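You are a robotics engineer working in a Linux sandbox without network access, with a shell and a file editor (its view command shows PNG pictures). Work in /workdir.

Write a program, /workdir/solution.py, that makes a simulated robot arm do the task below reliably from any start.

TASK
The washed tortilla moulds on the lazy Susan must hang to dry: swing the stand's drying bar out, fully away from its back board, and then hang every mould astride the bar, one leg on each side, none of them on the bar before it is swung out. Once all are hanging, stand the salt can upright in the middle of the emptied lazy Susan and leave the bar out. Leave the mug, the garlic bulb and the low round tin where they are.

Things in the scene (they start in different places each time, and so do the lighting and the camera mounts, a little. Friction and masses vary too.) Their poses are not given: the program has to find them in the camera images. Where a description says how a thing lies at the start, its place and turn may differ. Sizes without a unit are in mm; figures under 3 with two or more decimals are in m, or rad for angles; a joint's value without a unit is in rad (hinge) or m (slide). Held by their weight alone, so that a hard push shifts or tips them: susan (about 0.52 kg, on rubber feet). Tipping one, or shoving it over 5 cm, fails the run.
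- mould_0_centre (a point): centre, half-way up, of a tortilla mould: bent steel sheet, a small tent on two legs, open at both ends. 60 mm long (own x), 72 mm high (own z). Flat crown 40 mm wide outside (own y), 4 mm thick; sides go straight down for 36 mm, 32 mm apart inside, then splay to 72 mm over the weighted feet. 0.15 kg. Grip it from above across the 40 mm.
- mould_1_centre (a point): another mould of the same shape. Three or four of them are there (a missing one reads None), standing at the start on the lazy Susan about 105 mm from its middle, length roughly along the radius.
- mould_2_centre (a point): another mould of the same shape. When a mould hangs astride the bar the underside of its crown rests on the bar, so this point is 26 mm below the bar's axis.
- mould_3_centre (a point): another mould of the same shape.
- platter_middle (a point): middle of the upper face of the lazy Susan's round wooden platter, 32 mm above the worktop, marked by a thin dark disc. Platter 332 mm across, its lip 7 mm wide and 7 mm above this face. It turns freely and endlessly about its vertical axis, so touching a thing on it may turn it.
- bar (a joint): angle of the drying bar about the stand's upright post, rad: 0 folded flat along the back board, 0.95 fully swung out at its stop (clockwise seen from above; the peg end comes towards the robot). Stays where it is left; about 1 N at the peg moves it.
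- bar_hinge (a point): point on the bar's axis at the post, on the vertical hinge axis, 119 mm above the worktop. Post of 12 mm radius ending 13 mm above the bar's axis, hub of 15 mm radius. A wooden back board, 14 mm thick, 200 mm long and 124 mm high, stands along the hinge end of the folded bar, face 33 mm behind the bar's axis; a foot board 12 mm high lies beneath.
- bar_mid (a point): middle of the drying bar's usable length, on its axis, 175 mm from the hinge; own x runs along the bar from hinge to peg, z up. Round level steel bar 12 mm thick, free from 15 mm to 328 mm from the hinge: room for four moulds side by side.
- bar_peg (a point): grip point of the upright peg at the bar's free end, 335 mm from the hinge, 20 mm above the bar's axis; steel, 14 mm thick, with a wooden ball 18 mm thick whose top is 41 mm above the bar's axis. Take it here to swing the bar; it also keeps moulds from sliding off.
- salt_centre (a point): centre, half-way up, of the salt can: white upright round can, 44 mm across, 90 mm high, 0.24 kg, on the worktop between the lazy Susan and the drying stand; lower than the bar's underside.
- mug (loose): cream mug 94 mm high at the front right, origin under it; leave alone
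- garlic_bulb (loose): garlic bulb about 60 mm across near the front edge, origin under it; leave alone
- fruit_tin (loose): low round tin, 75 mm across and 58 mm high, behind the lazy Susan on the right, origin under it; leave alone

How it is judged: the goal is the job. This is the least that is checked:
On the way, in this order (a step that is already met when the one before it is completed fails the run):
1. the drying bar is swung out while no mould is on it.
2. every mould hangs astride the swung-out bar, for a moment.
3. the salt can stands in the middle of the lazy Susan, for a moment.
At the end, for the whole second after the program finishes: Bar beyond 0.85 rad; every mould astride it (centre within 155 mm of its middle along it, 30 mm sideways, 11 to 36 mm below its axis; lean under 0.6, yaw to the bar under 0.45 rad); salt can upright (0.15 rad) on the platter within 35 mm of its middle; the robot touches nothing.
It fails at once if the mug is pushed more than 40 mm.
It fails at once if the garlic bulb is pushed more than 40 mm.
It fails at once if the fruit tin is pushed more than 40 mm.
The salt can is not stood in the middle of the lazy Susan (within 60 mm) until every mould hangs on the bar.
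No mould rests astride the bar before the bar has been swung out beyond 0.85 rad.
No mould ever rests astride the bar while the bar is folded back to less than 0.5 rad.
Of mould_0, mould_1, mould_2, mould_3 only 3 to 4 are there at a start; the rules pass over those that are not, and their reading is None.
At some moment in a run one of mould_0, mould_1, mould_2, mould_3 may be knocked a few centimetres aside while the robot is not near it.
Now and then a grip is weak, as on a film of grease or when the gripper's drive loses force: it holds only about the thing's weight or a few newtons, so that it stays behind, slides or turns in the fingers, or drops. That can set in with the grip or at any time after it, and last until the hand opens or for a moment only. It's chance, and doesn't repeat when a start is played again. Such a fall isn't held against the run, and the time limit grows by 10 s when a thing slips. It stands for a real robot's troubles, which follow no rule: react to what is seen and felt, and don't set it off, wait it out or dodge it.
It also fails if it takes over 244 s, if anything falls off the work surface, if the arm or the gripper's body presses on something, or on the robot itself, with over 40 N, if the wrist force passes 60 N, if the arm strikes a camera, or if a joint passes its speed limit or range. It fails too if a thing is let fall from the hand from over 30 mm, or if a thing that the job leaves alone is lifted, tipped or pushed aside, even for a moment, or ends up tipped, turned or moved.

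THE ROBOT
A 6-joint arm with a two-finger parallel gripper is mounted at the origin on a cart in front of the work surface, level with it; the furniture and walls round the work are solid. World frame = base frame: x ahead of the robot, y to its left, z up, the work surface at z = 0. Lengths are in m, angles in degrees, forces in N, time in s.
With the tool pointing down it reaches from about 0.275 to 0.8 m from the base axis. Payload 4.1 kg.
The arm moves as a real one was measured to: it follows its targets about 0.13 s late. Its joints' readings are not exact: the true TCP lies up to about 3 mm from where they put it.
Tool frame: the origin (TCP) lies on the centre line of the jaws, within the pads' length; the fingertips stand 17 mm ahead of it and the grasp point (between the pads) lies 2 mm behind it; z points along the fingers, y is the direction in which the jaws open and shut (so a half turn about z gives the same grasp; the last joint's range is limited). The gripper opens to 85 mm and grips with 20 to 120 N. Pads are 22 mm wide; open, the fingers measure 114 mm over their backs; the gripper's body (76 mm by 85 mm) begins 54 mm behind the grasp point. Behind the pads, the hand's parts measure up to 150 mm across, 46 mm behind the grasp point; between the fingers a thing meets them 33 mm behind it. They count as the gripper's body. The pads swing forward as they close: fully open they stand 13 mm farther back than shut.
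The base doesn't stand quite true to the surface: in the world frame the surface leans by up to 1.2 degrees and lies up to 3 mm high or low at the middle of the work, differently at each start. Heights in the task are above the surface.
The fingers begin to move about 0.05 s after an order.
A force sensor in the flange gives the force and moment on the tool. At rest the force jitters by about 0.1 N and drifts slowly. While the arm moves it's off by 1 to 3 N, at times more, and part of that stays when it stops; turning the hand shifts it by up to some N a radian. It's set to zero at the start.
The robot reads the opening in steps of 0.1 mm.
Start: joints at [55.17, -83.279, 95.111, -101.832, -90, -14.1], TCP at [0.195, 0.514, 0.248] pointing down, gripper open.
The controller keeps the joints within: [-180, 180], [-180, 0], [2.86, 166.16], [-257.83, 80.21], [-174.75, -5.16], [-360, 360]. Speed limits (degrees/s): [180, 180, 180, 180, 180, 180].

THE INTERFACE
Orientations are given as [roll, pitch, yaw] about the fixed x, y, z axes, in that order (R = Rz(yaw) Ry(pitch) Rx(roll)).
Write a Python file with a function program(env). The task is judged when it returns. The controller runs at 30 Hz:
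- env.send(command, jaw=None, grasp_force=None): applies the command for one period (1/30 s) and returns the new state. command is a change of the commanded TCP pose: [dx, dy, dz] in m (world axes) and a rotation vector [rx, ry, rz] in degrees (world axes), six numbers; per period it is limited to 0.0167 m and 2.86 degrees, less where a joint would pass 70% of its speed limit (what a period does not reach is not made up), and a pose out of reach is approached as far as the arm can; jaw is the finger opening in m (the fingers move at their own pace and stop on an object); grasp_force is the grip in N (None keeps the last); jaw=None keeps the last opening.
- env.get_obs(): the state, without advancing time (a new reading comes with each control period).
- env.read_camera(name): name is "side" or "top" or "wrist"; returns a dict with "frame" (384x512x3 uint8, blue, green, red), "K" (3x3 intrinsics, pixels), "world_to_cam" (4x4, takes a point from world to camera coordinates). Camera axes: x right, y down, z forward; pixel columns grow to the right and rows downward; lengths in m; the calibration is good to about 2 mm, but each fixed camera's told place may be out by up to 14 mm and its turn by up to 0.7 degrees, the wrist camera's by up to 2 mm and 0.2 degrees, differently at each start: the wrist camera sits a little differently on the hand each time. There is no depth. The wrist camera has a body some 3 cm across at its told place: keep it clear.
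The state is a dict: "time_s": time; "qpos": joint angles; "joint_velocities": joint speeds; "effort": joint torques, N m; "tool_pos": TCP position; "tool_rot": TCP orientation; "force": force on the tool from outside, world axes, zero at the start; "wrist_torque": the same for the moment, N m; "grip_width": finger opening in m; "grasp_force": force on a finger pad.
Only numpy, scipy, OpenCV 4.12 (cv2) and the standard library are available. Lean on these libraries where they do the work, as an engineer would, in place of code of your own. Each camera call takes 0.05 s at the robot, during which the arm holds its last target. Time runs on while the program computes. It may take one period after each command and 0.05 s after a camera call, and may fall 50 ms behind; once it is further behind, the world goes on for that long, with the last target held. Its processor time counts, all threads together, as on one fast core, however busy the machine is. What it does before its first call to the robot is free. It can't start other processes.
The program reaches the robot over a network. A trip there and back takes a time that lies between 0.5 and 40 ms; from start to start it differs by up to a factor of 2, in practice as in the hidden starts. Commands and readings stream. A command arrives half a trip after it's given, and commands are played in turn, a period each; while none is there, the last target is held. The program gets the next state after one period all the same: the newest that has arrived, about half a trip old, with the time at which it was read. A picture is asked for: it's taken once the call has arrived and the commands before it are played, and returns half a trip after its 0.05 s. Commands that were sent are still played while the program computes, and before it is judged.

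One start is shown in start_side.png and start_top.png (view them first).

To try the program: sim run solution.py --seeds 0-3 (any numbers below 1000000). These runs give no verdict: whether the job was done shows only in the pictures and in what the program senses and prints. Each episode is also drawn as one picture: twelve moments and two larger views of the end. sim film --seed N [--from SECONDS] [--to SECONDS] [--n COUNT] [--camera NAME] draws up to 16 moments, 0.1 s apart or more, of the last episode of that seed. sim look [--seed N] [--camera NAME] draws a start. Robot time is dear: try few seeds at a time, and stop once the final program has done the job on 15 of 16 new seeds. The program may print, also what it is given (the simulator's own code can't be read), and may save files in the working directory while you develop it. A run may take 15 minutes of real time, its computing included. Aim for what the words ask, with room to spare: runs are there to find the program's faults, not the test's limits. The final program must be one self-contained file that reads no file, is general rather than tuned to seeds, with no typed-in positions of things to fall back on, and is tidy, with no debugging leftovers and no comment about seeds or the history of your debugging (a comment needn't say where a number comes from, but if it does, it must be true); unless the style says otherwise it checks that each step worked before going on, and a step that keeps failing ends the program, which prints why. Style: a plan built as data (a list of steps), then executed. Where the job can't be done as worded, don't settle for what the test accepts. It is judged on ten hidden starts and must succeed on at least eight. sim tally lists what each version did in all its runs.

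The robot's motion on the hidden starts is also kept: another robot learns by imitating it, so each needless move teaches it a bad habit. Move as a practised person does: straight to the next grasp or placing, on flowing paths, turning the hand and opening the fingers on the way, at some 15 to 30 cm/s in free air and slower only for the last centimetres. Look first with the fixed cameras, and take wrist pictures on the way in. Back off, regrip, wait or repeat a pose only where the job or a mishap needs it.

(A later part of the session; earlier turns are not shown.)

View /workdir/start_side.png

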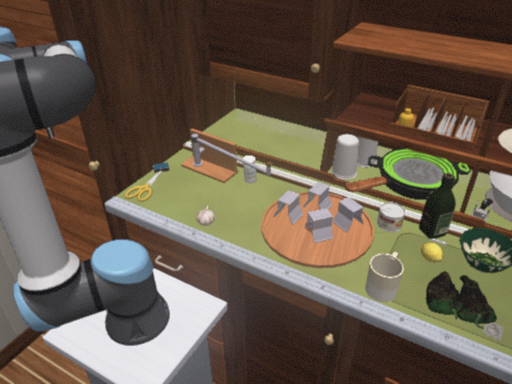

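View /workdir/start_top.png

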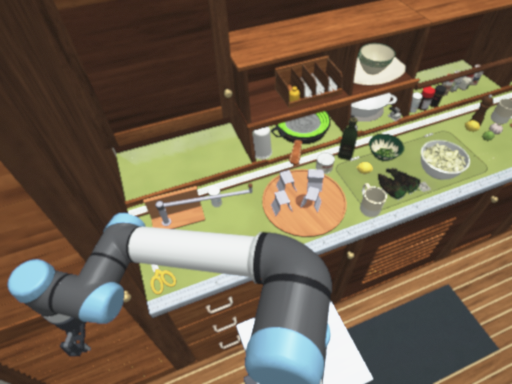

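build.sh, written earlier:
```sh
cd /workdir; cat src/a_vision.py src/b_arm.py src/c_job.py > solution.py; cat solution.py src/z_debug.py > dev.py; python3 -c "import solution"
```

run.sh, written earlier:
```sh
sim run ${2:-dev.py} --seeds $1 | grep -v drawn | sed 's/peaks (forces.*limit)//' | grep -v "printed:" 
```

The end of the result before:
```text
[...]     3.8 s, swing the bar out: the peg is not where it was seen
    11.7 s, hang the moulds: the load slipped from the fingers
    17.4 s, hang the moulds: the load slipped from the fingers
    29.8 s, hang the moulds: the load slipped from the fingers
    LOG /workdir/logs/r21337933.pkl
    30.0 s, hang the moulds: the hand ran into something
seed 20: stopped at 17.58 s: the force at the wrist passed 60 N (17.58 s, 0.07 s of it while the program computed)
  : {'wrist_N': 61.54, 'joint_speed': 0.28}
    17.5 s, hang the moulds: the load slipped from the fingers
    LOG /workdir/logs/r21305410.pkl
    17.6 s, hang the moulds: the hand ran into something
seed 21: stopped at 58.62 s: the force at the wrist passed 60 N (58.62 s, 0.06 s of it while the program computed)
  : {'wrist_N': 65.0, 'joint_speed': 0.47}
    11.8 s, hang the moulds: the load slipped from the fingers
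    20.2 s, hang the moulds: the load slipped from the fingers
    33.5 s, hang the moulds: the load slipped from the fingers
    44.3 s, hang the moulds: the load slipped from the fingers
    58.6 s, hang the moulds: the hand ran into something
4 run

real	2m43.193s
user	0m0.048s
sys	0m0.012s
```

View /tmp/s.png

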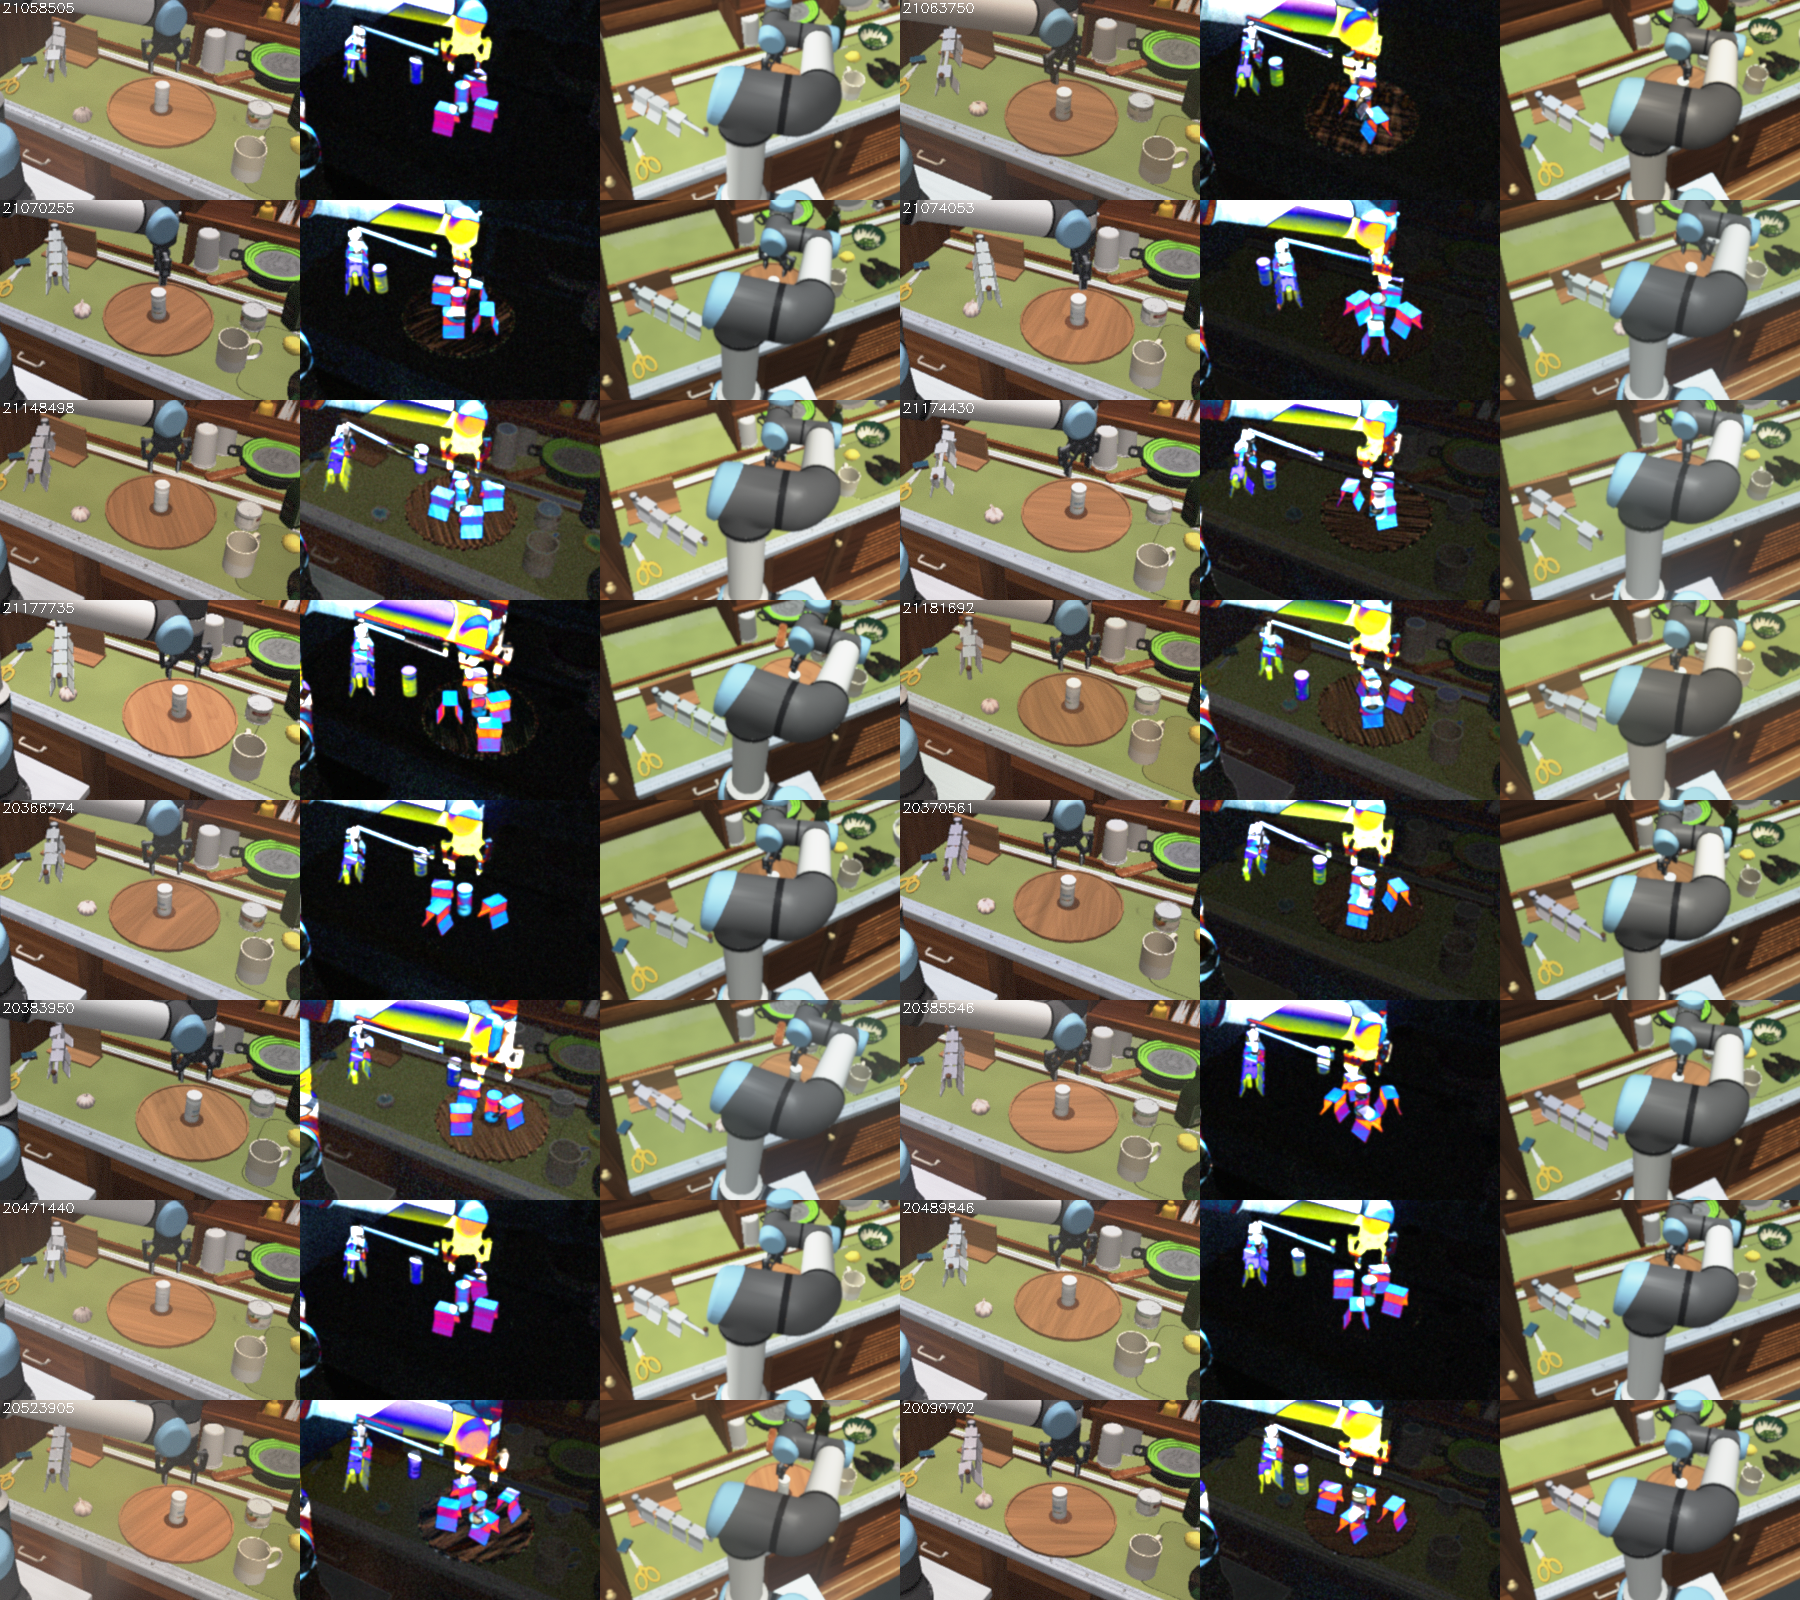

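```bash
cd /workdir; for f in r21303196 r21337933 r21305410; do python3 show.py logs/$f.pkl | cut -c1-170 | tail -n 8; done; python3 show.py logs/r21305410.pkl t 17.0 17.7; python3 show.py logs/r21337933.pkl | cut -c1-170 | head -16; sim film --seed 18 --from 39 --to 55.3 --n 16 --camera wrist; sim film --seed 21 --from 43.5 --to 58.6 --n 16 --camera wrist; python3 show.py logs/r21337933.pkl 'range(2,14)'
```

View /workdir/pics/part_4_18.png

View /workdir/pics/part_5_21.png

View /tmp/a.png

```text
15.27 !! set_down StepFailed('the load slipped from the fingers')
15.27 !! hang_mould StepFailed('the load slipped from the fingers')
15.27 >> recover
15.27 >> search
15.30 !! search StepFailed('the hand ran into something')
15.30 !! recover StepFailed('the hand ran into something')
15.30 >> recover
15.30 >> search
29.16 check_grip #15 0.002 
29.26 track_stand #15 True stand[ 0.5591  0.2482  0.1213 -1.5803  0.002  -0.0119  0.9534] q0.78
29.32 FORCED DROP 0.89 [0.4413 0.121  0.2061]
29.82 !! feel StepFailed('the load slipped from the fingers')
29.82 !! set_down StepFailed('the load slipped from the fingers')
29.82 !! hang_mould StepFailed('the load slipped from the fingers')
29.82 >> recover
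29.82 >> search
16.82 check_grip #11 0.002 
16.86 track_stand #11 True stand[ 0.6366  0.2955  0.1162 -1.5636 -0.0093 -0.0105  0.9612] q0.89
16.99 FORCED DROP 0.88 [0.5767 0.2196 0.1985]
17.49 !! feel StepFailed('the load slipped from the fingers')
17.49 !! set_down StepFailed('the load slipped from the fingers')
17.49 !! hang_mould StepFailed('the load slipped from the fingers')
17.49 >> recover
17.49 >> search
17.025 [0.5821 0.2519 0.1952] [0.578  0.2267 0.1984] [2.4 1.5 0.4] 0.052 0.0398 23.3
17.058 [0.5825 0.2543 0.1926] [0.5791 0.2334 0.1982] [2.6 0.2 0.3] 0.052 0.0398 23.3
17.092 [0.5827 0.2558 0.189 ] [0.5801 0.2393 0.1976] [ 1.6  2.1 -0.1] 0.052 0.0411 0.0
17.125 [0.5827 0.2565 0.1845] [0.581  0.2442 0.1966] [2.1 0.4 2.1] 0.052 0.0457 0.0
17.158 [0.5826 0.2568 0.179 ] [0.5817 0.2482 0.195 ] [2.2 1.5 2.6] 0.052 0.0505 0.0
17.192 [0.5826 0.2568 0.1729] [0.5821 0.2513 0.1925] [2.1 0.7 2.1] 0.052 0.0518 0.0
17.225 [0.5825 0.2567 0.1663] [0.5824 0.2534 0.1892] [4.  1.  2.3] 0.052 0.0519 0.0
17.258 [0.5825 0.2567 0.1598] [0.5826 0.2548 0.1851] [3.1 0.3 1.1] 0.052 0.0519 0.0
17.292 [0.5825 0.2567 0.1536] [0.5827 0.2557 0.1802] [ 2.2 -0.4  2.3] 0.0 0.0519 0.0
17.325 [0.5825 0.2567 0.1481] [0.5827 0.2562 0.1747] [ 2.7 -0.7  1.5] 0.0 0.0519 0.0
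17.358 [0.5825 0.2567 0.1434] [0.5827 0.2564 0.1688] [ 2.9 -0.8  1.8] 0.0 0.0506 0.0
17.392 [0.5825 0.2567 0.1394] [0.5827 0.2566 0.1627] [2.9 0.1 0.7] 0.0 0.0462 0.0
17.425 [0.5825 0.2567 0.1362] [0.5826 0.2567 0.1569] [ 3.  -1.2  0.7] 0.0 0.0413 0.0
17.458 [0.5825 0.2567 0.1337] [0.5826 0.2567 0.1515] [ 3.7 -0.3  0.8] 0.0 0.0363 0.0
17.492 [0.5825 0.2567 0.1317] [0.5825 0.2567 0.1466] [ 3.4 -0.8 -0.7] 0.0 0.0312 0.0
17.525 [0.5825 0.2567 0.1302] [0.5828 0.2565 0.1427] [ 7.  -3.5  9.9] 0.062 0.0263 2.8
17.558 [0.5825 0.2567 0.1294] [0.5839 0.257  0.1416] [-9.8 -1.5 74.4] 0.062 0.025 36.0
0.47 find_stand #1 stand[ 0.574   0.2582  0.119  -1.4857  0.      0.      0.1634] q0.00 
0.51 find_platter #1 platter[ 0.4454 -0.2611  0.032   0.      0.      0.      0.    ] q0.00 
0.61 find_salt #1 salt[0.6637 0.0044 0.045  0.     0.     0.     0.    ] q0.00 
0.64 find_garlic #1 other[0.391  0.0164 0.022  0.     0.     0.     0.    ] q0.00 
0.97 find_moulds #1 [mould0[ 0.39   -0.3264  0.0682 -0.1398  0.0021 -0.0034  0.    ] q0.79, mould0[ 0.372  -0.1998  0.0681  3.2254  0.0009 -0.0039  0.    ] q0.71, mould0[
2.38 track_stand #2 True stand[ 0.5647  0.2457  0.1188 -1.581   0.002  -0.0056  0.0542] q0.79
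2.38 look_round #2 None (array([-0.0079, -0.0126,  0.    ]), np.float64(0.20215183967779604))
2.38 >> swing_bar
3.50 track_stand #3 False stand[ 0.5647  0.2457  0.1188 -1.581   0.002  -0.0056  0.0542] q0.79
3.80 track_stand #3 False stand[ 0.5647  0.2457  0.1188 -1.581   0.002  -0.0056  0.0542] q0.79
3.80 !! swing_bar StepFailed('the peg is not where it was seen')
3.80 >> recover
3.83 recover #3 None 
3.83 >> swing_bar
3.98 track_stand #4 True stand[ 0.5605  0.2465  0.1196 -1.5837  0.0064 -0.0047  0.0732] q1.00
4.01 track #4 salt[ 0.6494 -0.0065  0.0451 -0.0005 -0.0138 -0.0063  0.    ] q0.64 
picture: /workdir/pics/part_4_18.png
picture: /workdir/pics/part_5_21.png
```

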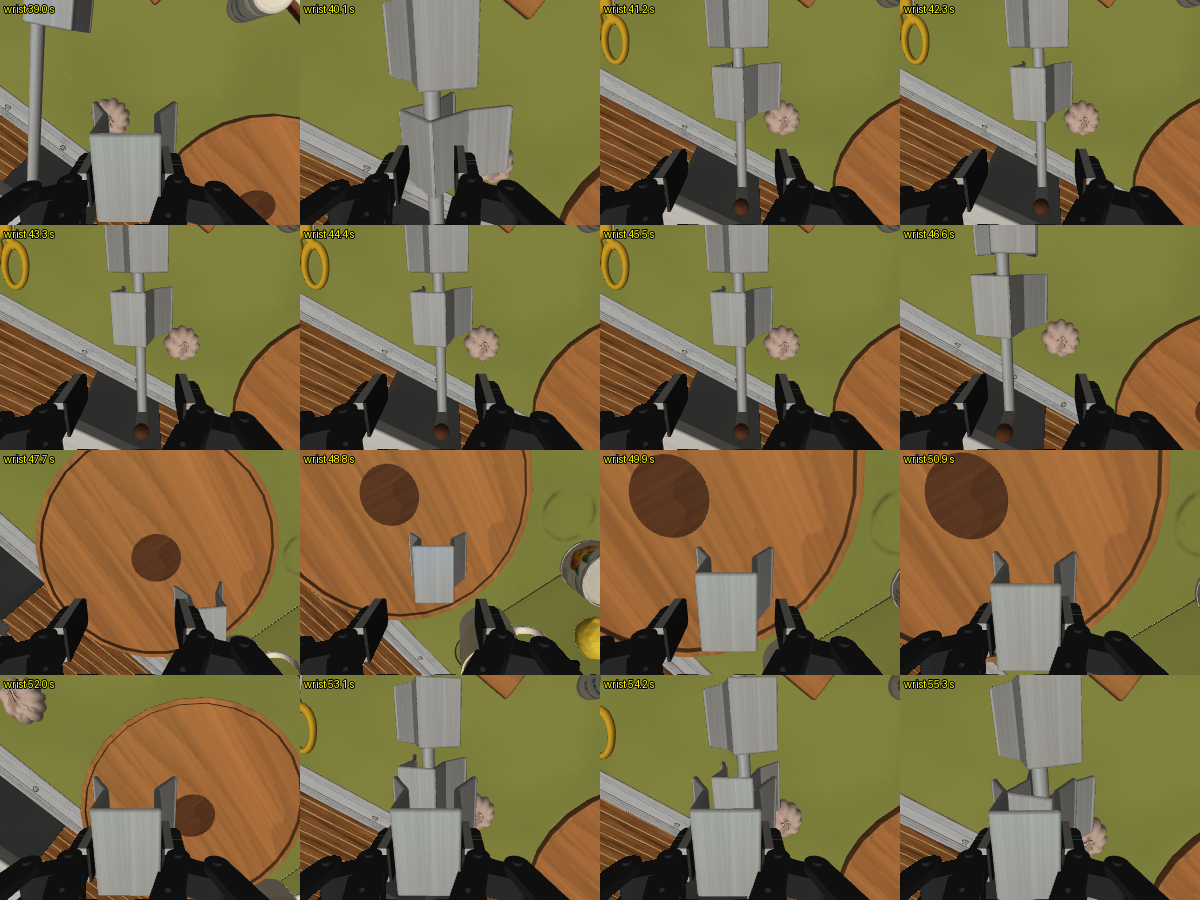

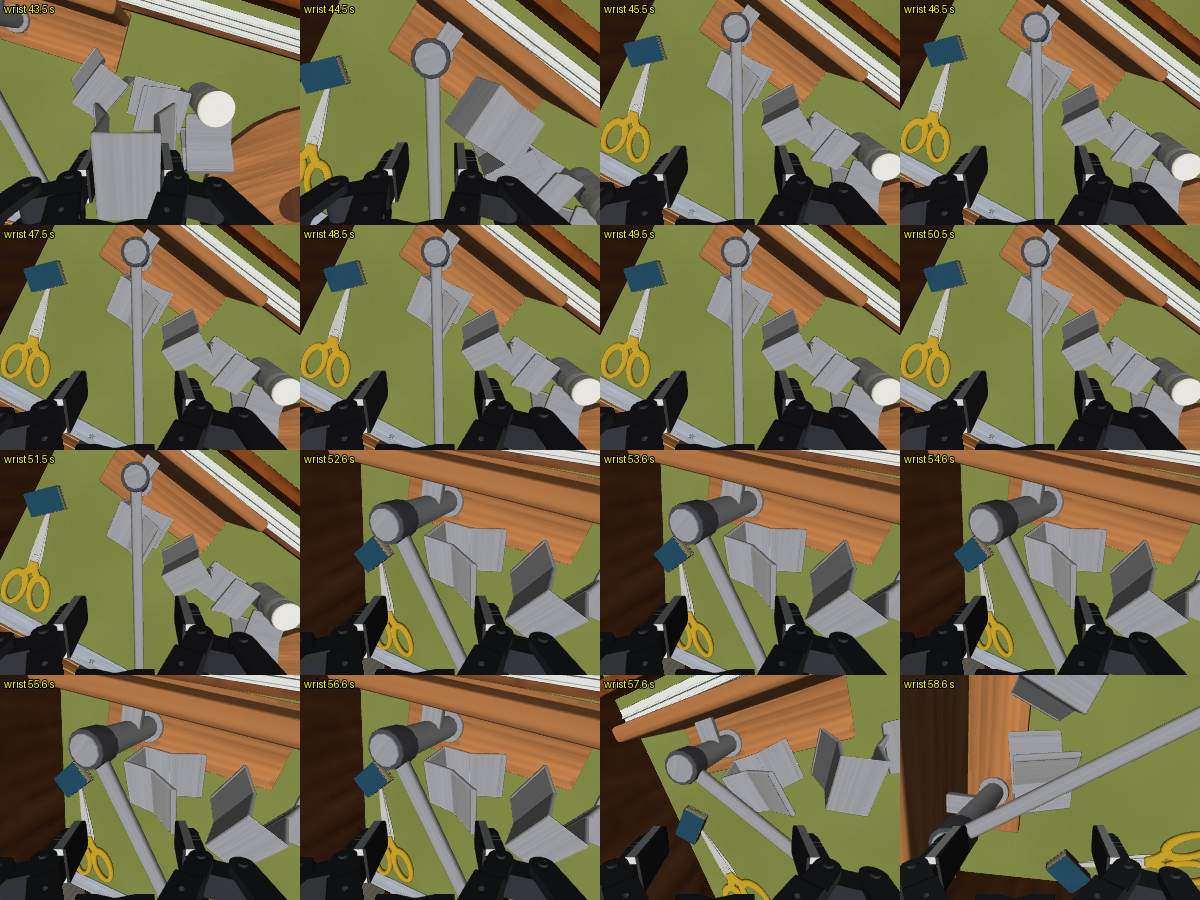

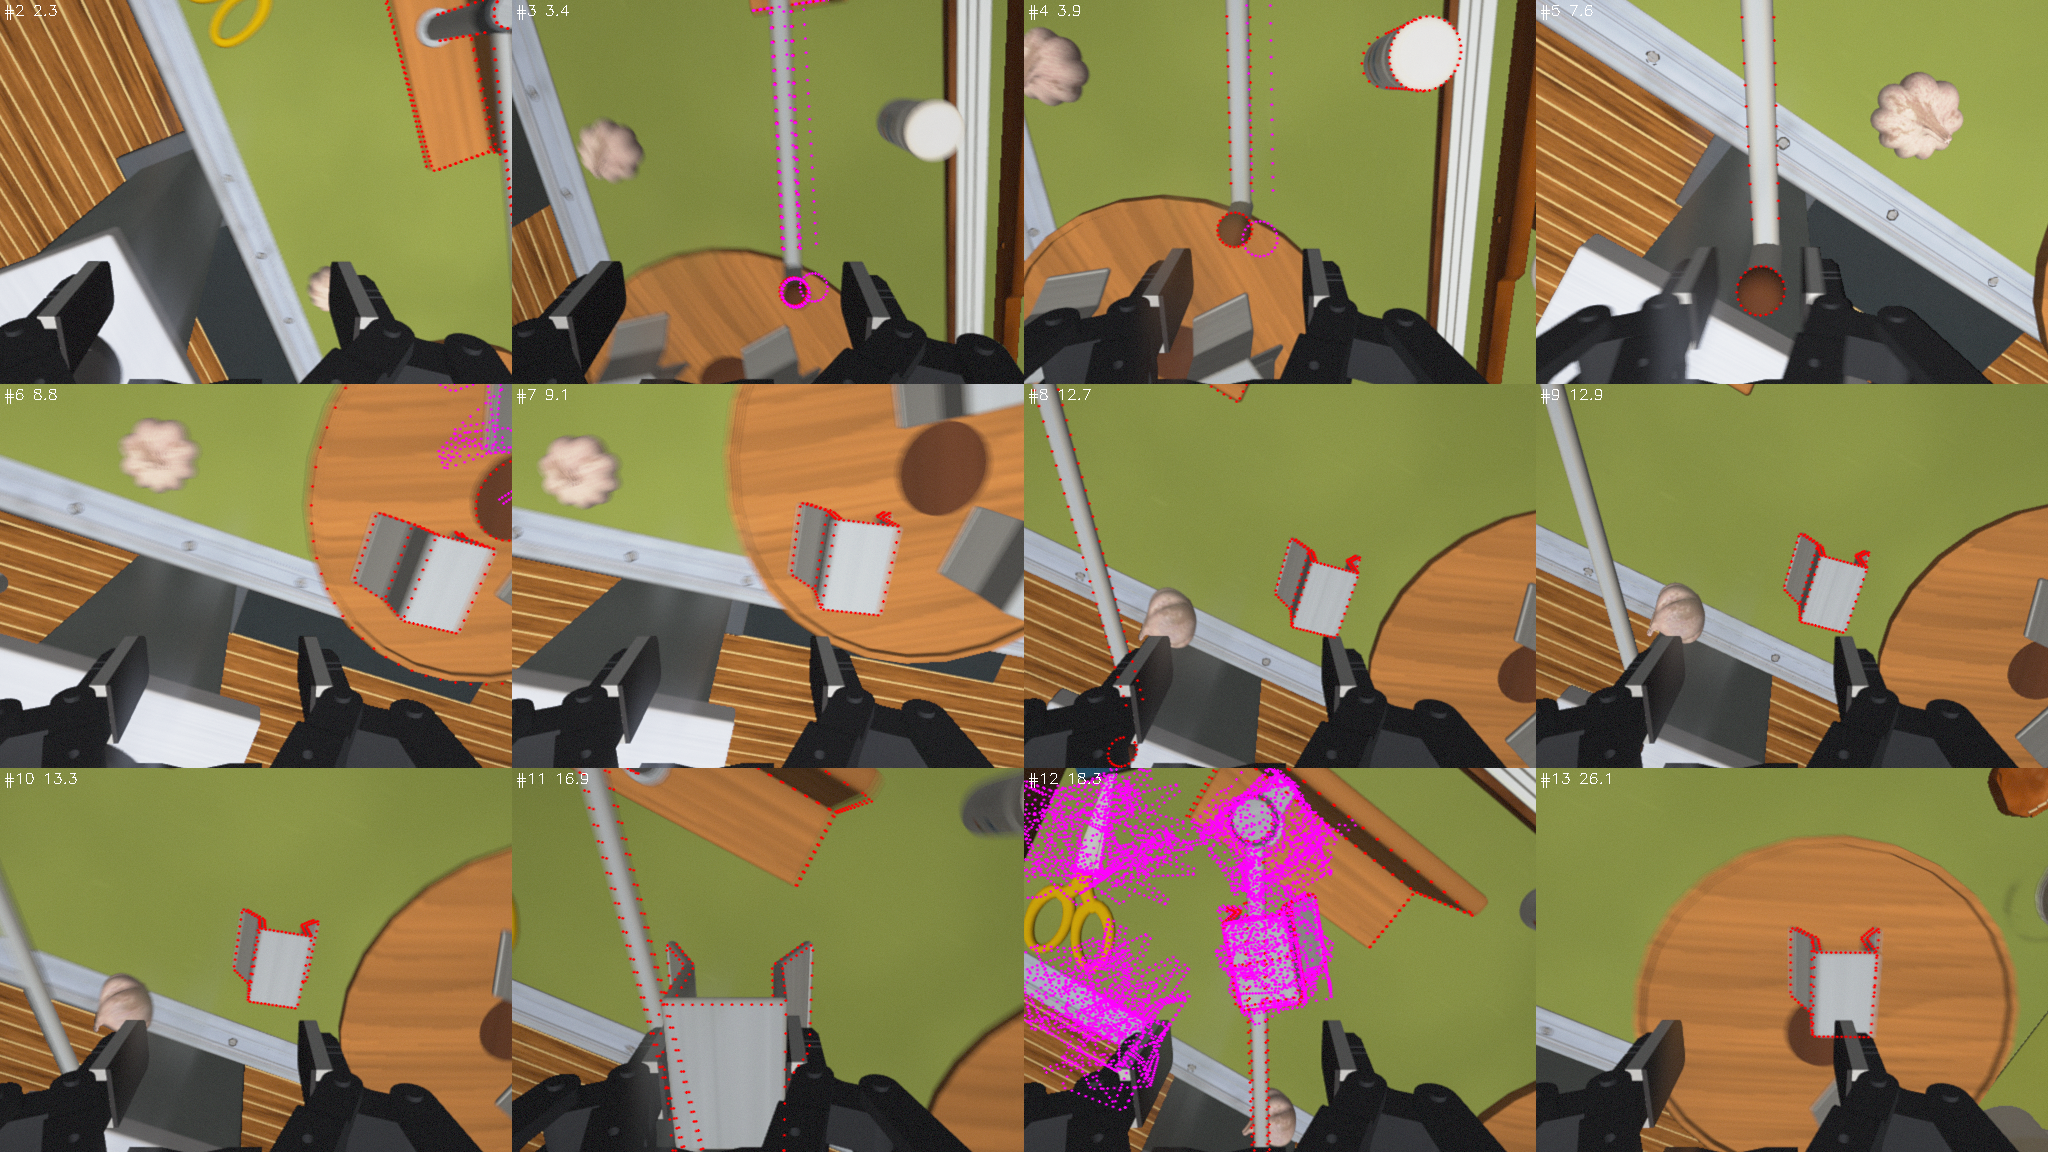

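```bash
cd /workdir; cat src/a_vision.py
```

```bash
cd /workdir; cat src/b_arm.py; cat src/z_debug.py; cat drop_tail.py; cat run.sh build.sh sub.py
```

```bash
cd /workdir; sed -n 1,420p src/c_job.py
```

```bash
cd /workdir; sed -n '421,$p' src/c_job.py
```

```text
import collections
import copy
import functools
import itertools
import time

import cv2
import numpy as np
from scipy.spatial import ConvexHull
from scipy.spatial.transform import Rotation

cv2.setNumThreads(1)

# ---------------------------------------------------------------- dimensions
PLATTER_TOP, PLATTER_RADIUS, LIP_TOP = 0.032, 0.166, 0.039
MOULD_LENGTH, MOULD_WIDTH, MOULD_HEIGHT, MOULD_SPAN, SHEET = 0.060, 0.040, 0.072, 0.072, 0.004
BAR_HEIGHT, BAR_RADIUS, BAR_STOP = 0.119, 0.006, 0.95
PEG_REACH, PEG_TOP, BALL_RADIUS = 0.335, 0.160, 0.009
SALT_RADIUS, SALT_HEIGHT = 0.022, 0.090
BEVEL = 0.0005  # edges appear this far inside a thing's size
WORKTOP = np.array([[0.29, -0.45], [0.72, 0.41]])  # corners of the area that is searched

STEEL, WOOD, NOT_GREEN = 0, 1, 2  # colour classes; white things count as steel


# -------------------------------------------------------------------- models
def heading(angle):
    return np.array([np.cos(angle), np.sin(angle), 0.0])


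def turn(axis, angle):
    return Rotation.from_rotvec(np.eye(3)["xyz".index(axis)] * angle).as_matrix()


def transform(rotation, origin):
    return np.r_[np.c_[rotation, origin], [[0, 0, 0, 1]]]


def moved(frame, points):
    return points @ frame[:3, :3].T + frame[:3, 3]


def distance(a, b):
    """Distance as seen from above."""
    return np.linalg.norm(np.asarray(a)[..., :2] - np.asarray(b)[..., :2], axis=-1)


def wrap(angle, period=2 * np.pi):
    return (angle + period / 2) % period - period / 2


def box(xs, ys, zs):
    return np.array(list(itertools.product(xs, ys, zs)), float)


def circle(radius, z, x=0.0, count=16):
    angles = np.arange(count) * 2 * np.pi / count
    return np.c_[x + radius * np.cos(angles), radius * np.sin(angles), np.full(count, z)]


def drum(radius, bottom, top, x=0.0):
    return np.vstack([circle(radius, bottom, x), circle(radius, top, x)])


def line(start, end, spacing=0.006, radius=0.0):
    """Edge samples, each a row of point, tangent and radius. With a radius they stand
    for the two outlines of a rod."""
    start, end = np.array(start, float), np.array(end, float)
    length = np.linalg.norm(end - start)
    count = max(int(length / spacing), 2)
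    points = start + np.outer((np.arange(count) + 0.5) / count, end - start)
    return np.vstack([np.c_[points, np.tile((end - start) / length, (count, 1)), np.full(count, r)]
                      for r in ((radius, -radius) if radius else (0.0,))])


def ring(radius, z, x=0.0, count=24, roundness=0.0):
    """Edge samples of a level circle; one of no radius but some roundness is a ball."""
    tangents = np.cross([0, 0, 1], circle(1.0, 0.0, count=count))
    return np.c_[circle(radius, z, x, count), tangents, np.full(count, roundness)]


class Body:
    """A rigid model: convex parts, each a colour and its corners, and edge samples."""

    def __init__(self, parts, edges=(), rest=np.eye(3)):
        self.rest = rest
        self.corners = np.vstack([corners for _, corners in parts])
        self.parts = [(colour, corners @ rest.T) for colour, corners in parts]
        edges = np.vstack([np.zeros((0, 7)), *edges])
        self.edges = np.c_[edges[:, :3] @ rest.T, edges[:, 3:6] @ rest.T, edges[:, 6]]
        self.faces = [np.unique(ConvexHull(c).equations.round(6), axis=0) for _, c in self.parts]
        level = np.abs(self.edges[:, 5:6]) < 0.9
        self.tops = self.edges[:, :3] + np.abs(self.edges[:, 6:]) * level * [0, 0, 1]
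        self.depth = -min(c[:, 2].min() for _, c in self.parts)

    def hides(self, points, eye):
        """Which of the points the body hides from the eye, all in the body's frame."""
        hidden = np.zeros(len(points), bool)
        for faces in self.faces:
            gap = points @ faces[:, :3].T + faces[:, 3] + 0.0002
            rate = (eye - points) @ faces[:, :3].T + 1e-12
            enter = np.where(rate < 0, -gap / rate, 0.0).max(axis=1)
            leave = np.where(rate > 0, -gap / rate, 1.0).min(axis=1)
            hidden |= enter < leave
        return hidden


def mould_body(rest=np.eye(3)):
    """Origin at the mould's centre."""
    x, y, foot = np.array([MOULD_LENGTH, MOULD_WIDTH, MOULD_SPAN]) / 2 - BEVEL
    z, knee = MOULD_HEIGHT / 2, -0.001
    parts = [box((-x, x), (-y, y), (z - SHEET, z))]
    edges = [line((end, -y, z), (end, y, z), 0.003) for end in (-x, x)]
    for side in (-1, 1):
        outer = [(side * y, z), (side * y, knee), (side * foot, SHEET / 2 - z)]
        inner = [(side * (y - SHEET), z - SHEET), (side * (y - SHEET), knee),
                 (side * (foot - SHEET), -z)]
        edges += [line((-x, *p), (x, *p)) for p in outer]
        for i in (0, 1):
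            parts.append(np.array([(end, *p) for end in (-x, x)
                                   for p in outer[i:i + 2] + inner[i:i + 2]]))
            edges += [line((end, *profile[i]), (end, *profile[i + 1]), 0.006)
                      for end in (-x, x) for profile in (outer, inner)]
    return Body([(STEEL, p) for p in parts], edges, rest)


def salt_body(rest=np.eye(3)):
    """Origin at the can's centre."""
    radius, z, rounded = SALT_RADIUS - BEVEL, SALT_HEIGHT / 2, 0.002
    return Body([(STEEL, drum(radius - BEVEL, -z, z - rounded / 2))],
                [ring(radius - rounded, z - rounded, count=36, roundness=rounded),
                 ring(radius - BEVEL, -z, count=16),
                 line((0, 0, -z), (0, 0, z - rounded), 0.008, radius)], rest)


def stand_bodies():
    """The fixed part and the bar. Origin on the hinge at the bar's axis, x along the
    folded bar, y towards the back board."""
    ground = -BAR_HEIGHT
    near, far, front, face, back = -0.056, 0.144, -0.0335, 0.033, 0.047
    foot, top = ground + 0.012, ground + 0.124
    base = Body([(WOOD, box((near, far), (front, back), (ground, foot))),
                 (WOOD, box((near, far), (face, back), (foot, top))),
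                 (STEEL, drum(0.012, foot, 0.013))],
                [line((near, front, ground), (far, front, ground)),
                 line((far, front, foot), (far, face, foot)),
                 line((near, front, foot), (near, face, foot)),
                 line((near, face, foot), (far, face, foot), 0.01),
                 line((near, face, top), (far, face, top), 0.01),
                 line((far, face, foot), (far, face, top), 0.01),
                 line((0, 0, foot + 0.005), (0, 0, -0.015), 0.01, 0.012),
                 ring(0.012, 0.013, count=16)])
    ball = PEG_TOP - BAR_HEIGHT - BALL_RADIUS
    rod = drum(BAR_RADIUS, 0.0, PEG_REACH / 4)[:, ::-1]
    bar = Body([(STEEL, rod + [i * PEG_REACH / 4, 0, 0]) for i in range(4)]
               + [(STEEL, drum(0.007, -BAR_RADIUS, ball - 0.006, PEG_REACH)),
                  (WOOD, drum(0.008, ball - 0.004, ball + 0.004, PEG_REACH))],
               [line((0.02, 0, 0), (PEG_REACH - 0.012, 0, 0), 0.008, BAR_RADIUS),
                ring(0.0, ball, PEG_REACH, roundness=BALL_RADIUS)])
    return [base, bar]


MOULD = mould_body()
SALT = salt_body()
# The ways they may come to rest after a fall: upright, propped on an edge, or lying.
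MOULD_RESTS = [MOULD] + [mould_body(turn(axis, angle)) for axis, angle in
                         (("x", 0.45), ("y", 0.5), ("x", 1.79), ("y", np.pi / 2))]
SALT_RESTS = [SALT, salt_body(turn("y", np.pi / 2))]
STAND = stand_bodies()
PLATTER = Body([(WOOD, drum(PLATTER_RADIUS, -0.012, 0.0))],
               [ring(PLATTER_RADIUS - 0.002, LIP_TOP - PLATTER_TOP, count=72),
                ring(0.032, 0.0, count=36)])
GARLIC = Body([(NOT_GREEN, np.vstack([drum(0.018, -0.022, 0.018), drum(0.027, -0.012, 0.004)]))],
              [ring(0.028, 0.010), ring(0.014, 0.035, count=8)])


class Thing:
    """Bodies at an estimated pose: x, y, z, yaw, the leans about the world's x and y, and
    the swing of the second body, if there is one."""

    def __init__(self, bodies, position, yaw=0.0, swing=0.0):
        self.bodies = bodies
        self.pose = np.array([*position, yaw, 0.0, 0.0, swing])
        self.covariance = np.diag(np.square([0.02, 0.02, 0.005, 0.2, 0.012, 0.012, 0.1]))
        self.quality = 0.0

    def copy(self):
        other = copy.copy(self)
        other.pose = self.pose.copy()
        return other

    @property
    def position(self):
        return self.pose[:3]

    @property
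    def yaw(self):
        return self.pose[3]

    def loosen(self, shift=0.0, height=0.0, yaw=0.0, lean=0.0, swing=0.0):
        spread = [shift, shift, height, yaw, lean, lean, swing]
        self.covariance = self.covariance + np.diag(np.square(spread))

    @property
    def frame(self):
        """From the first body's upright frame to the world."""
        body, rotation, origin = self.placed()[0]
        return transform(rotation @ body.rest, origin)

    @property
    def lean(self):
        return np.arccos(min(self.frame[2, 2], 1.0))

    def tops(self):
        """Points on the thing for the hand to keep clear of."""
        return np.vstack([body.tops @ rot.T + origin for body, rot, origin in self.placed()])

    def placed(self, pose=None):
        """Each body with its rotation and origin."""
        pose = self.pose if pose is None else pose
        return [(body, Rotation.from_euler("zxy", (pose[3] - i * pose[6], *pose[4:6])).as_matrix(),
                 pose[:3]) for i, body in enumerate(self.bodies)]

    def parts(self, pose=None):
        return [(colour, corners @ rot.T + origin) for body, rot, origin in self.placed(pose)
                for colour, corners in body.parts]

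    def outline(self, eye, pose):
        """Points and tangents of the edges as they appear from the eye."""
        rows = np.vstack([np.c_[body.edges[:, :3] @ rot.T + origin, body.edges[:, 3:6] @ rot.T,
                                body.edges[:, 6]] for body, rot, origin in self.placed(pose)])
        side = np.cross(rows[:, 3:6], eye - rows[:, :3])
        side /= np.linalg.norm(side, axis=1, keepdims=True)
        return rows[:, :3] + side * rows[:, 6:], rows[:, 3:6]

    def hides(self, points, eye, pose=None):
        return np.any([body.hides((points - origin) @ rot, (eye - origin) @ rot)
                       for body, rot, origin in self.placed(pose)], axis=0)


# -------------------------------------------------------------------- vision
def ramp(values, zero, one):
    return np.clip((values - zero) / (one - zero), 0, 1).astype(np.float32)


def paint(canvas, pixels, value):
    hull = cv2.convexHull(np.round(np.clip(pixels, -4000, 4000) * 16).astype(np.int32))
    cv2.fillConvexPoly(canvas, hull, value, cv2.LINE_8, 4)


class View:
    """A calibrated picture in which things are found and measured. `breathe` is called
    between pieces of work, so that the arm can be kept moving meanwhile."""

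    def __init__(self, shot, breathe):
        self.breathe = breathe
        self.projection = shot["K"] @ shot["world_to_cam"][:3]
        self.focal = shot["K"][0, 0]
        self.camera = np.linalg.inv(shot["world_to_cam"])
        self.eye = self.camera[:3, 3]
        smooth = cv2.GaussianBlur(shot["frame"], (0, 0), 0.7)
        self.lab = cv2.cvtColor(smooth, cv2.COLOR_BGR2Lab).astype(np.float32)
        hue, saturation, value = cv2.split(cv2.cvtColor(smooth, cv2.COLOR_BGR2HSV))
        levels = np.arange(256)
        self.colours = [cv2.LUT(saturation, ramp(levels, 70, 40)) * cv2.LUT(value, ramp(levels, 30, 45)),
                        cv2.LUT(saturation, ramp(levels, 60, 90))
                        * cv2.LUT(hue, ramp(levels, 24, 19) + ramp(levels, 168, 173)),
                        1 - cv2.LUT(saturation, ramp(levels, 45, 75)) * cv2.LUT(hue, ramp(levels, 22, 27))
                        * cv2.LUT(hue, ramp(levels, 70, 60))]
        self.clear = np.ones(hue.shape, np.float32)

    def within(self, frame):
        """The same picture and mask, for things whose poses are given in that frame."""
        view = copy.copy(self)
        view.projection = self.projection @ frame
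        view.camera = np.linalg.inv(frame) @ self.camera
        view.eye = view.camera[:3, 3]
        return view

    def project(self, points):
        image = points @ self.projection[:, :3].T + self.projection[:, 3]
        return image[..., :2] / np.maximum(image[..., 2:], 0.02)

    def locate(self, pixel, height):
        """The point at this height that is seen at the pixel."""
        ray = np.linalg.solve(self.projection[:, :3], [*pixel, 1.0])
        return self.eye + ray * (height - self.eye[2]) / ray[2]

    def scale(self, point):
        """Pixels per metre at the point."""
        return self.focal / np.linalg.norm(point - self.eye)

    def sample(self, image, pixels):
        return cv2.remap(image, pixels.astype(np.float32), None, cv2.INTER_LINEAR)

    def mask(self, parts, margin=1):
        """Leave what these convex parts cover out of all later work."""
        covered = np.zeros(self.clear.shape, np.uint8)
        for _, corners in parts:
            paint(covered, self.project(corners), 1)
        self.clear[cv2.dilate(covered, np.ones((2 * margin + 1,) * 2, np.uint8)) > 0] = 0

    def shows(self, thing):
        """The share of the thing's corners that are in the picture and not masked."""
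        corners = np.vstack([corners for _, corners in thing.parts()])
        return float(self.sample(self.clear, self.project(corners)[None]).mean())

    def blobs(self, colour, thickness, height):
        """Points on the worktop, at this height, in the thick patches of a colour."""
        patches = (self.colours[colour] * self.clear > 0.5).astype(np.uint8)
        inset = cv2.distanceTransform(patches, cv2.DIST_L2, 3)
        least = thickness / 2 * self.scale(np.array([*WORKTOP.mean(axis=0), height]))
        rows, columns = np.nonzero((inset > least) & (inset >= cv2.dilate(inset, np.ones((9, 9)))))
        found = []
        for i in np.argsort(-inset[rows, columns])[:300]:
            point = self.locate((columns[i], rows[i]), height)
            if (np.all((WORKTOP[0] < point[:2]) & (point[:2] < WORKTOP[1]))
                    and all(np.linalg.norm(point - other) > 0.035 for other in found)):
                found.append(point)
        return found

    def scan(self, thing, radius, yaws=(0.0,), swings=(0.0,), cell=0.002):
        """Slide the thing's silhouette, turned by each yaw and swing, over the colour classes.
        Returns (score, thing at its best place) for each turn, the best first."""
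        poses = [thing.pose + [0, 0, 0, yaw, 0, 0, swing] for yaw in yaws for swing in swings]
        shapes = [[(colour, self.project(corners)) for colour, corners in thing.parts(pose)]
                  for pose in poses]
        pixels = np.vstack([p for shape in shapes for _, p in shape])
        frame = np.array(self.clear.shape[::-1])
        anchor = self.project(np.vstack([corners for _, corners in thing.parts()]))
        anchor = np.clip(anchor, 0, frame).mean(axis=0)
        start = self.locate(anchor, thing.position[2])
        step = max(cell * self.scale(start), 0.7)
        pad, band = int(radius * self.scale(start) / step) + 1, 3
        pixels = np.clip(pixels, -pad * step, frame + pad * step)
        corner = pixels.min(axis=0) - band * step
        size = ((pixels.max(axis=0) - corner) / step).astype(int) + band + 1
        crop = np.c_[np.eye(2) * step, corner - pad * step]
        classes = sorted({colour for colour, _ in shapes[0]})
        clear, *maps = [cv2.warpAffine(image, crop, tuple(size + 2 * pad),
                                       flags=cv2.INTER_LINEAR | cv2.WARP_INVERSE_MAP)
                        for image in [self.clear] + [self.colours[c] for c in classes]]
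        evidence = [(2 * colours - 1) * clear for colours in maps]
        results = []
        for pose, shape in zip(poses, shapes):
            labels = np.full(size[::-1], -1, np.float32)
            for colour, outline in shape:
                paint(labels, (outline - corner) / step, colour)
            match, total = 0.0, 1.0
            for colour, image in zip(classes, evidence):
                inside = (labels == colour).astype(np.float32)
                template = 2 * inside - cv2.dilate(inside, np.ones((2 * band + 1,) * 2, np.uint8))
                match = match + cv2.matchTemplate(image, template, cv2.TM_CCORR)
                total += np.abs(template).sum()
            _, score, _, best = cv2.minMaxLoc(match)
            guess = thing.copy()
            guess.pose = pose
            guess.pose[:3] += self.locate(anchor + (np.array(best) - pad) * step, start[2]) - start
            results.append((score / total, guess))
            self.breathe()
        return sorted(results, key=lambda result: -result[0])

    def agreement(self, thing):
        """Overlap of the thing's silhouette with the steel-coloured patch it lies on, 0 to 1."""
        shape = [self.project(corners) for _, corners in thing.parts()]
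        band = int(0.005 * self.scale(thing.position)) + 1
        low = np.clip(np.vstack(shape).min(axis=0) - band, 0, self.clear.shape[::-1]).astype(int)
        high = np.clip(np.vstack(shape).max(axis=0) + band, 0, self.clear.shape[::-1]).astype(int)
        if np.any(high <= low):
            return 0.0
        area = np.s_[low[1]:high[1], low[0]:high[0]]
        inside = np.zeros(self.clear[area].shape, np.uint8)
        for outline in shape:
            paint(inside, outline - low, 1)
        around = cv2.dilate(inside, np.ones((2 * band + 1,) * 2, np.uint8)) - inside
        steel = self.colours[STEEL][area] * self.clear[area]
        return np.sum(steel * inside) / (np.sum(self.clear[area] * inside + steel * around) + 1)

    def outward(self, thing, pose, pixels, normals):
        """For each edge pixel 1 or -1 if it is on the silhouette, with its normal pointing
        out of the thing or into it, and otherwise 0."""
        inside = np.zeros(self.clear.shape, np.uint8)
        for _, corners in thing.parts(pose):
            paint(inside, self.project(corners), 255)
        aside = normals * 0.0015 * self.scale(pose[:3])
        behind, ahead = self.sample(inside, np.array([pixels - aside, pixels + aside])) > 127
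        return behind.astype(int) - ahead

    def edges_near(self, pixels, normals, reach, outward=None):
        """How far along its normal the likeliest edge lies from each pixel; inf for none.
        Given `outward`, only the end of the steel colour in that direction is an edge."""
        steps = np.arange(-reach - 2, reach + 3)
        across = pixels[:, None] + normals[:, None] * steps[:, None]
        if outward is None:
            profile = self.sample(self.lab, across)
            contrast = np.linalg.norm(profile[:, 2:] - profile[:, :-2], axis=2)
        else:
            profile = self.sample(self.colours[STEEL], across) * outward[:, None]
            contrast = 30 * np.maximum(profile[:, :-2] - profile[:, 2:], 0)
        before, here, after = contrast[:, :-2], contrast[:, 1:-1], contrast[:, 2:]
        merit = np.sqrt(here) * np.exp(-0.7 * (steps[2:-2] / reach) ** 2)
        merit *= (here >= before) & (here > after) & (here > 7)
        pick = np.arange(len(pixels)), merit.argmax(axis=1)
        fine = (after - before)[pick] / np.maximum(2 * (2 * here - before - after)[pick], 1e-6)
        return np.where(merit[pick] > 0, steps[2:-2][pick[1]] + fine, np.inf)

    def fit(self, thing, guess=None, reaches=(0.005, 0.003, 0.002), silhouette=False):
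        """Align the thing's edges with the picture's, starting from `guess` and weighing in
        what was known before. The result's quality is the share of edges that were met."""
        pose = (guess or thing).pose.copy()
        known = np.linalg.inv(thing.covariance)
        result = thing.copy()
        result.quality = 0.0
        blur = max(0.8, 0.0005 * self.scale(pose[:3]))
        for reach in reaches:
            points, tangents = thing.outline(self.eye, pose)
            pixels = self.project(points)
            along = self.project(points + 0.001 * tangents) - pixels
            length = np.linalg.norm(along, axis=1)
            seen = self.sample(self.clear, pixels[None])[0] > 0.99
            seen &= length > 0.0002 * self.scale(pose[:3])
            seen[seen] = ~thing.hides(points[seen], self.eye, pose)
            normals = along[:, ::-1] * [1, -1] / (length[:, None] + 1e-9)
            if silhouette:
                outward = self.outward(thing, pose, pixels, normals)
                seen &= outward != 0
            if seen.sum() < 15:
                return result
            pixels, normals = pixels[seen], normals[seen]
            span = int(np.clip(reach * np.median(length[seen]) / 0.001, 2, 25))
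            offsets = self.edges_near(pixels, normals, span, outward[seen] if silhouette else None)
            met = np.isfinite(offsets)
            slopes = np.array([
                ((self.project(thing.outline(self.eye, pose + nudge)[0][seen]) - pixels)
                 * normals).sum(axis=1) / 1e-4 for nudge in np.eye(7) * 1e-4]).T[met]
            change = np.zeros(7)
            for tolerance in np.geomspace(span, blur, 6):
                weights = 0.25 / blur ** 2 / (1 + ((offsets[met] - slopes @ change) / tolerance) ** 2) ** 2
                information = known + slopes.T @ (slopes * weights[:, None])
                change = np.linalg.solve(information, slopes.T @ (weights * offsets[met])
                                         + known @ (thing.pose - pose))
            pose = pose + change
            self.breathe()
        result.pose, result.covariance = pose, np.linalg.inv(information)
        result.quality = np.sum(np.abs(offsets[met] - slopes @ change) < 1.6 * blur) / seen.sum()
        return result

    def match(self, thing, radius, yaws=(0.0,), tries=1, **fitting):
        """The steel thing as best seen within this radius, at any of these turns.
        Its quality covers both its edges and its silhouette."""
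        results = []
        for _, guess in self.scan(thing, radius, yaws)[:tries]:
            if np.linalg.norm((guess.position - thing.position)) > 0.012:
                guess = self.scan(guess, 0.01)[0][1]
            guess.loosen(shift=0.005, yaw=0.1)
            fitted = self.fit(guess, **fitting)
            fitted.quality *= self.agreement(fitted)
            results.append(fitted)
            if fitted.quality > 0.75:
                break
        return max(results, key=lambda result: result.quality)
```

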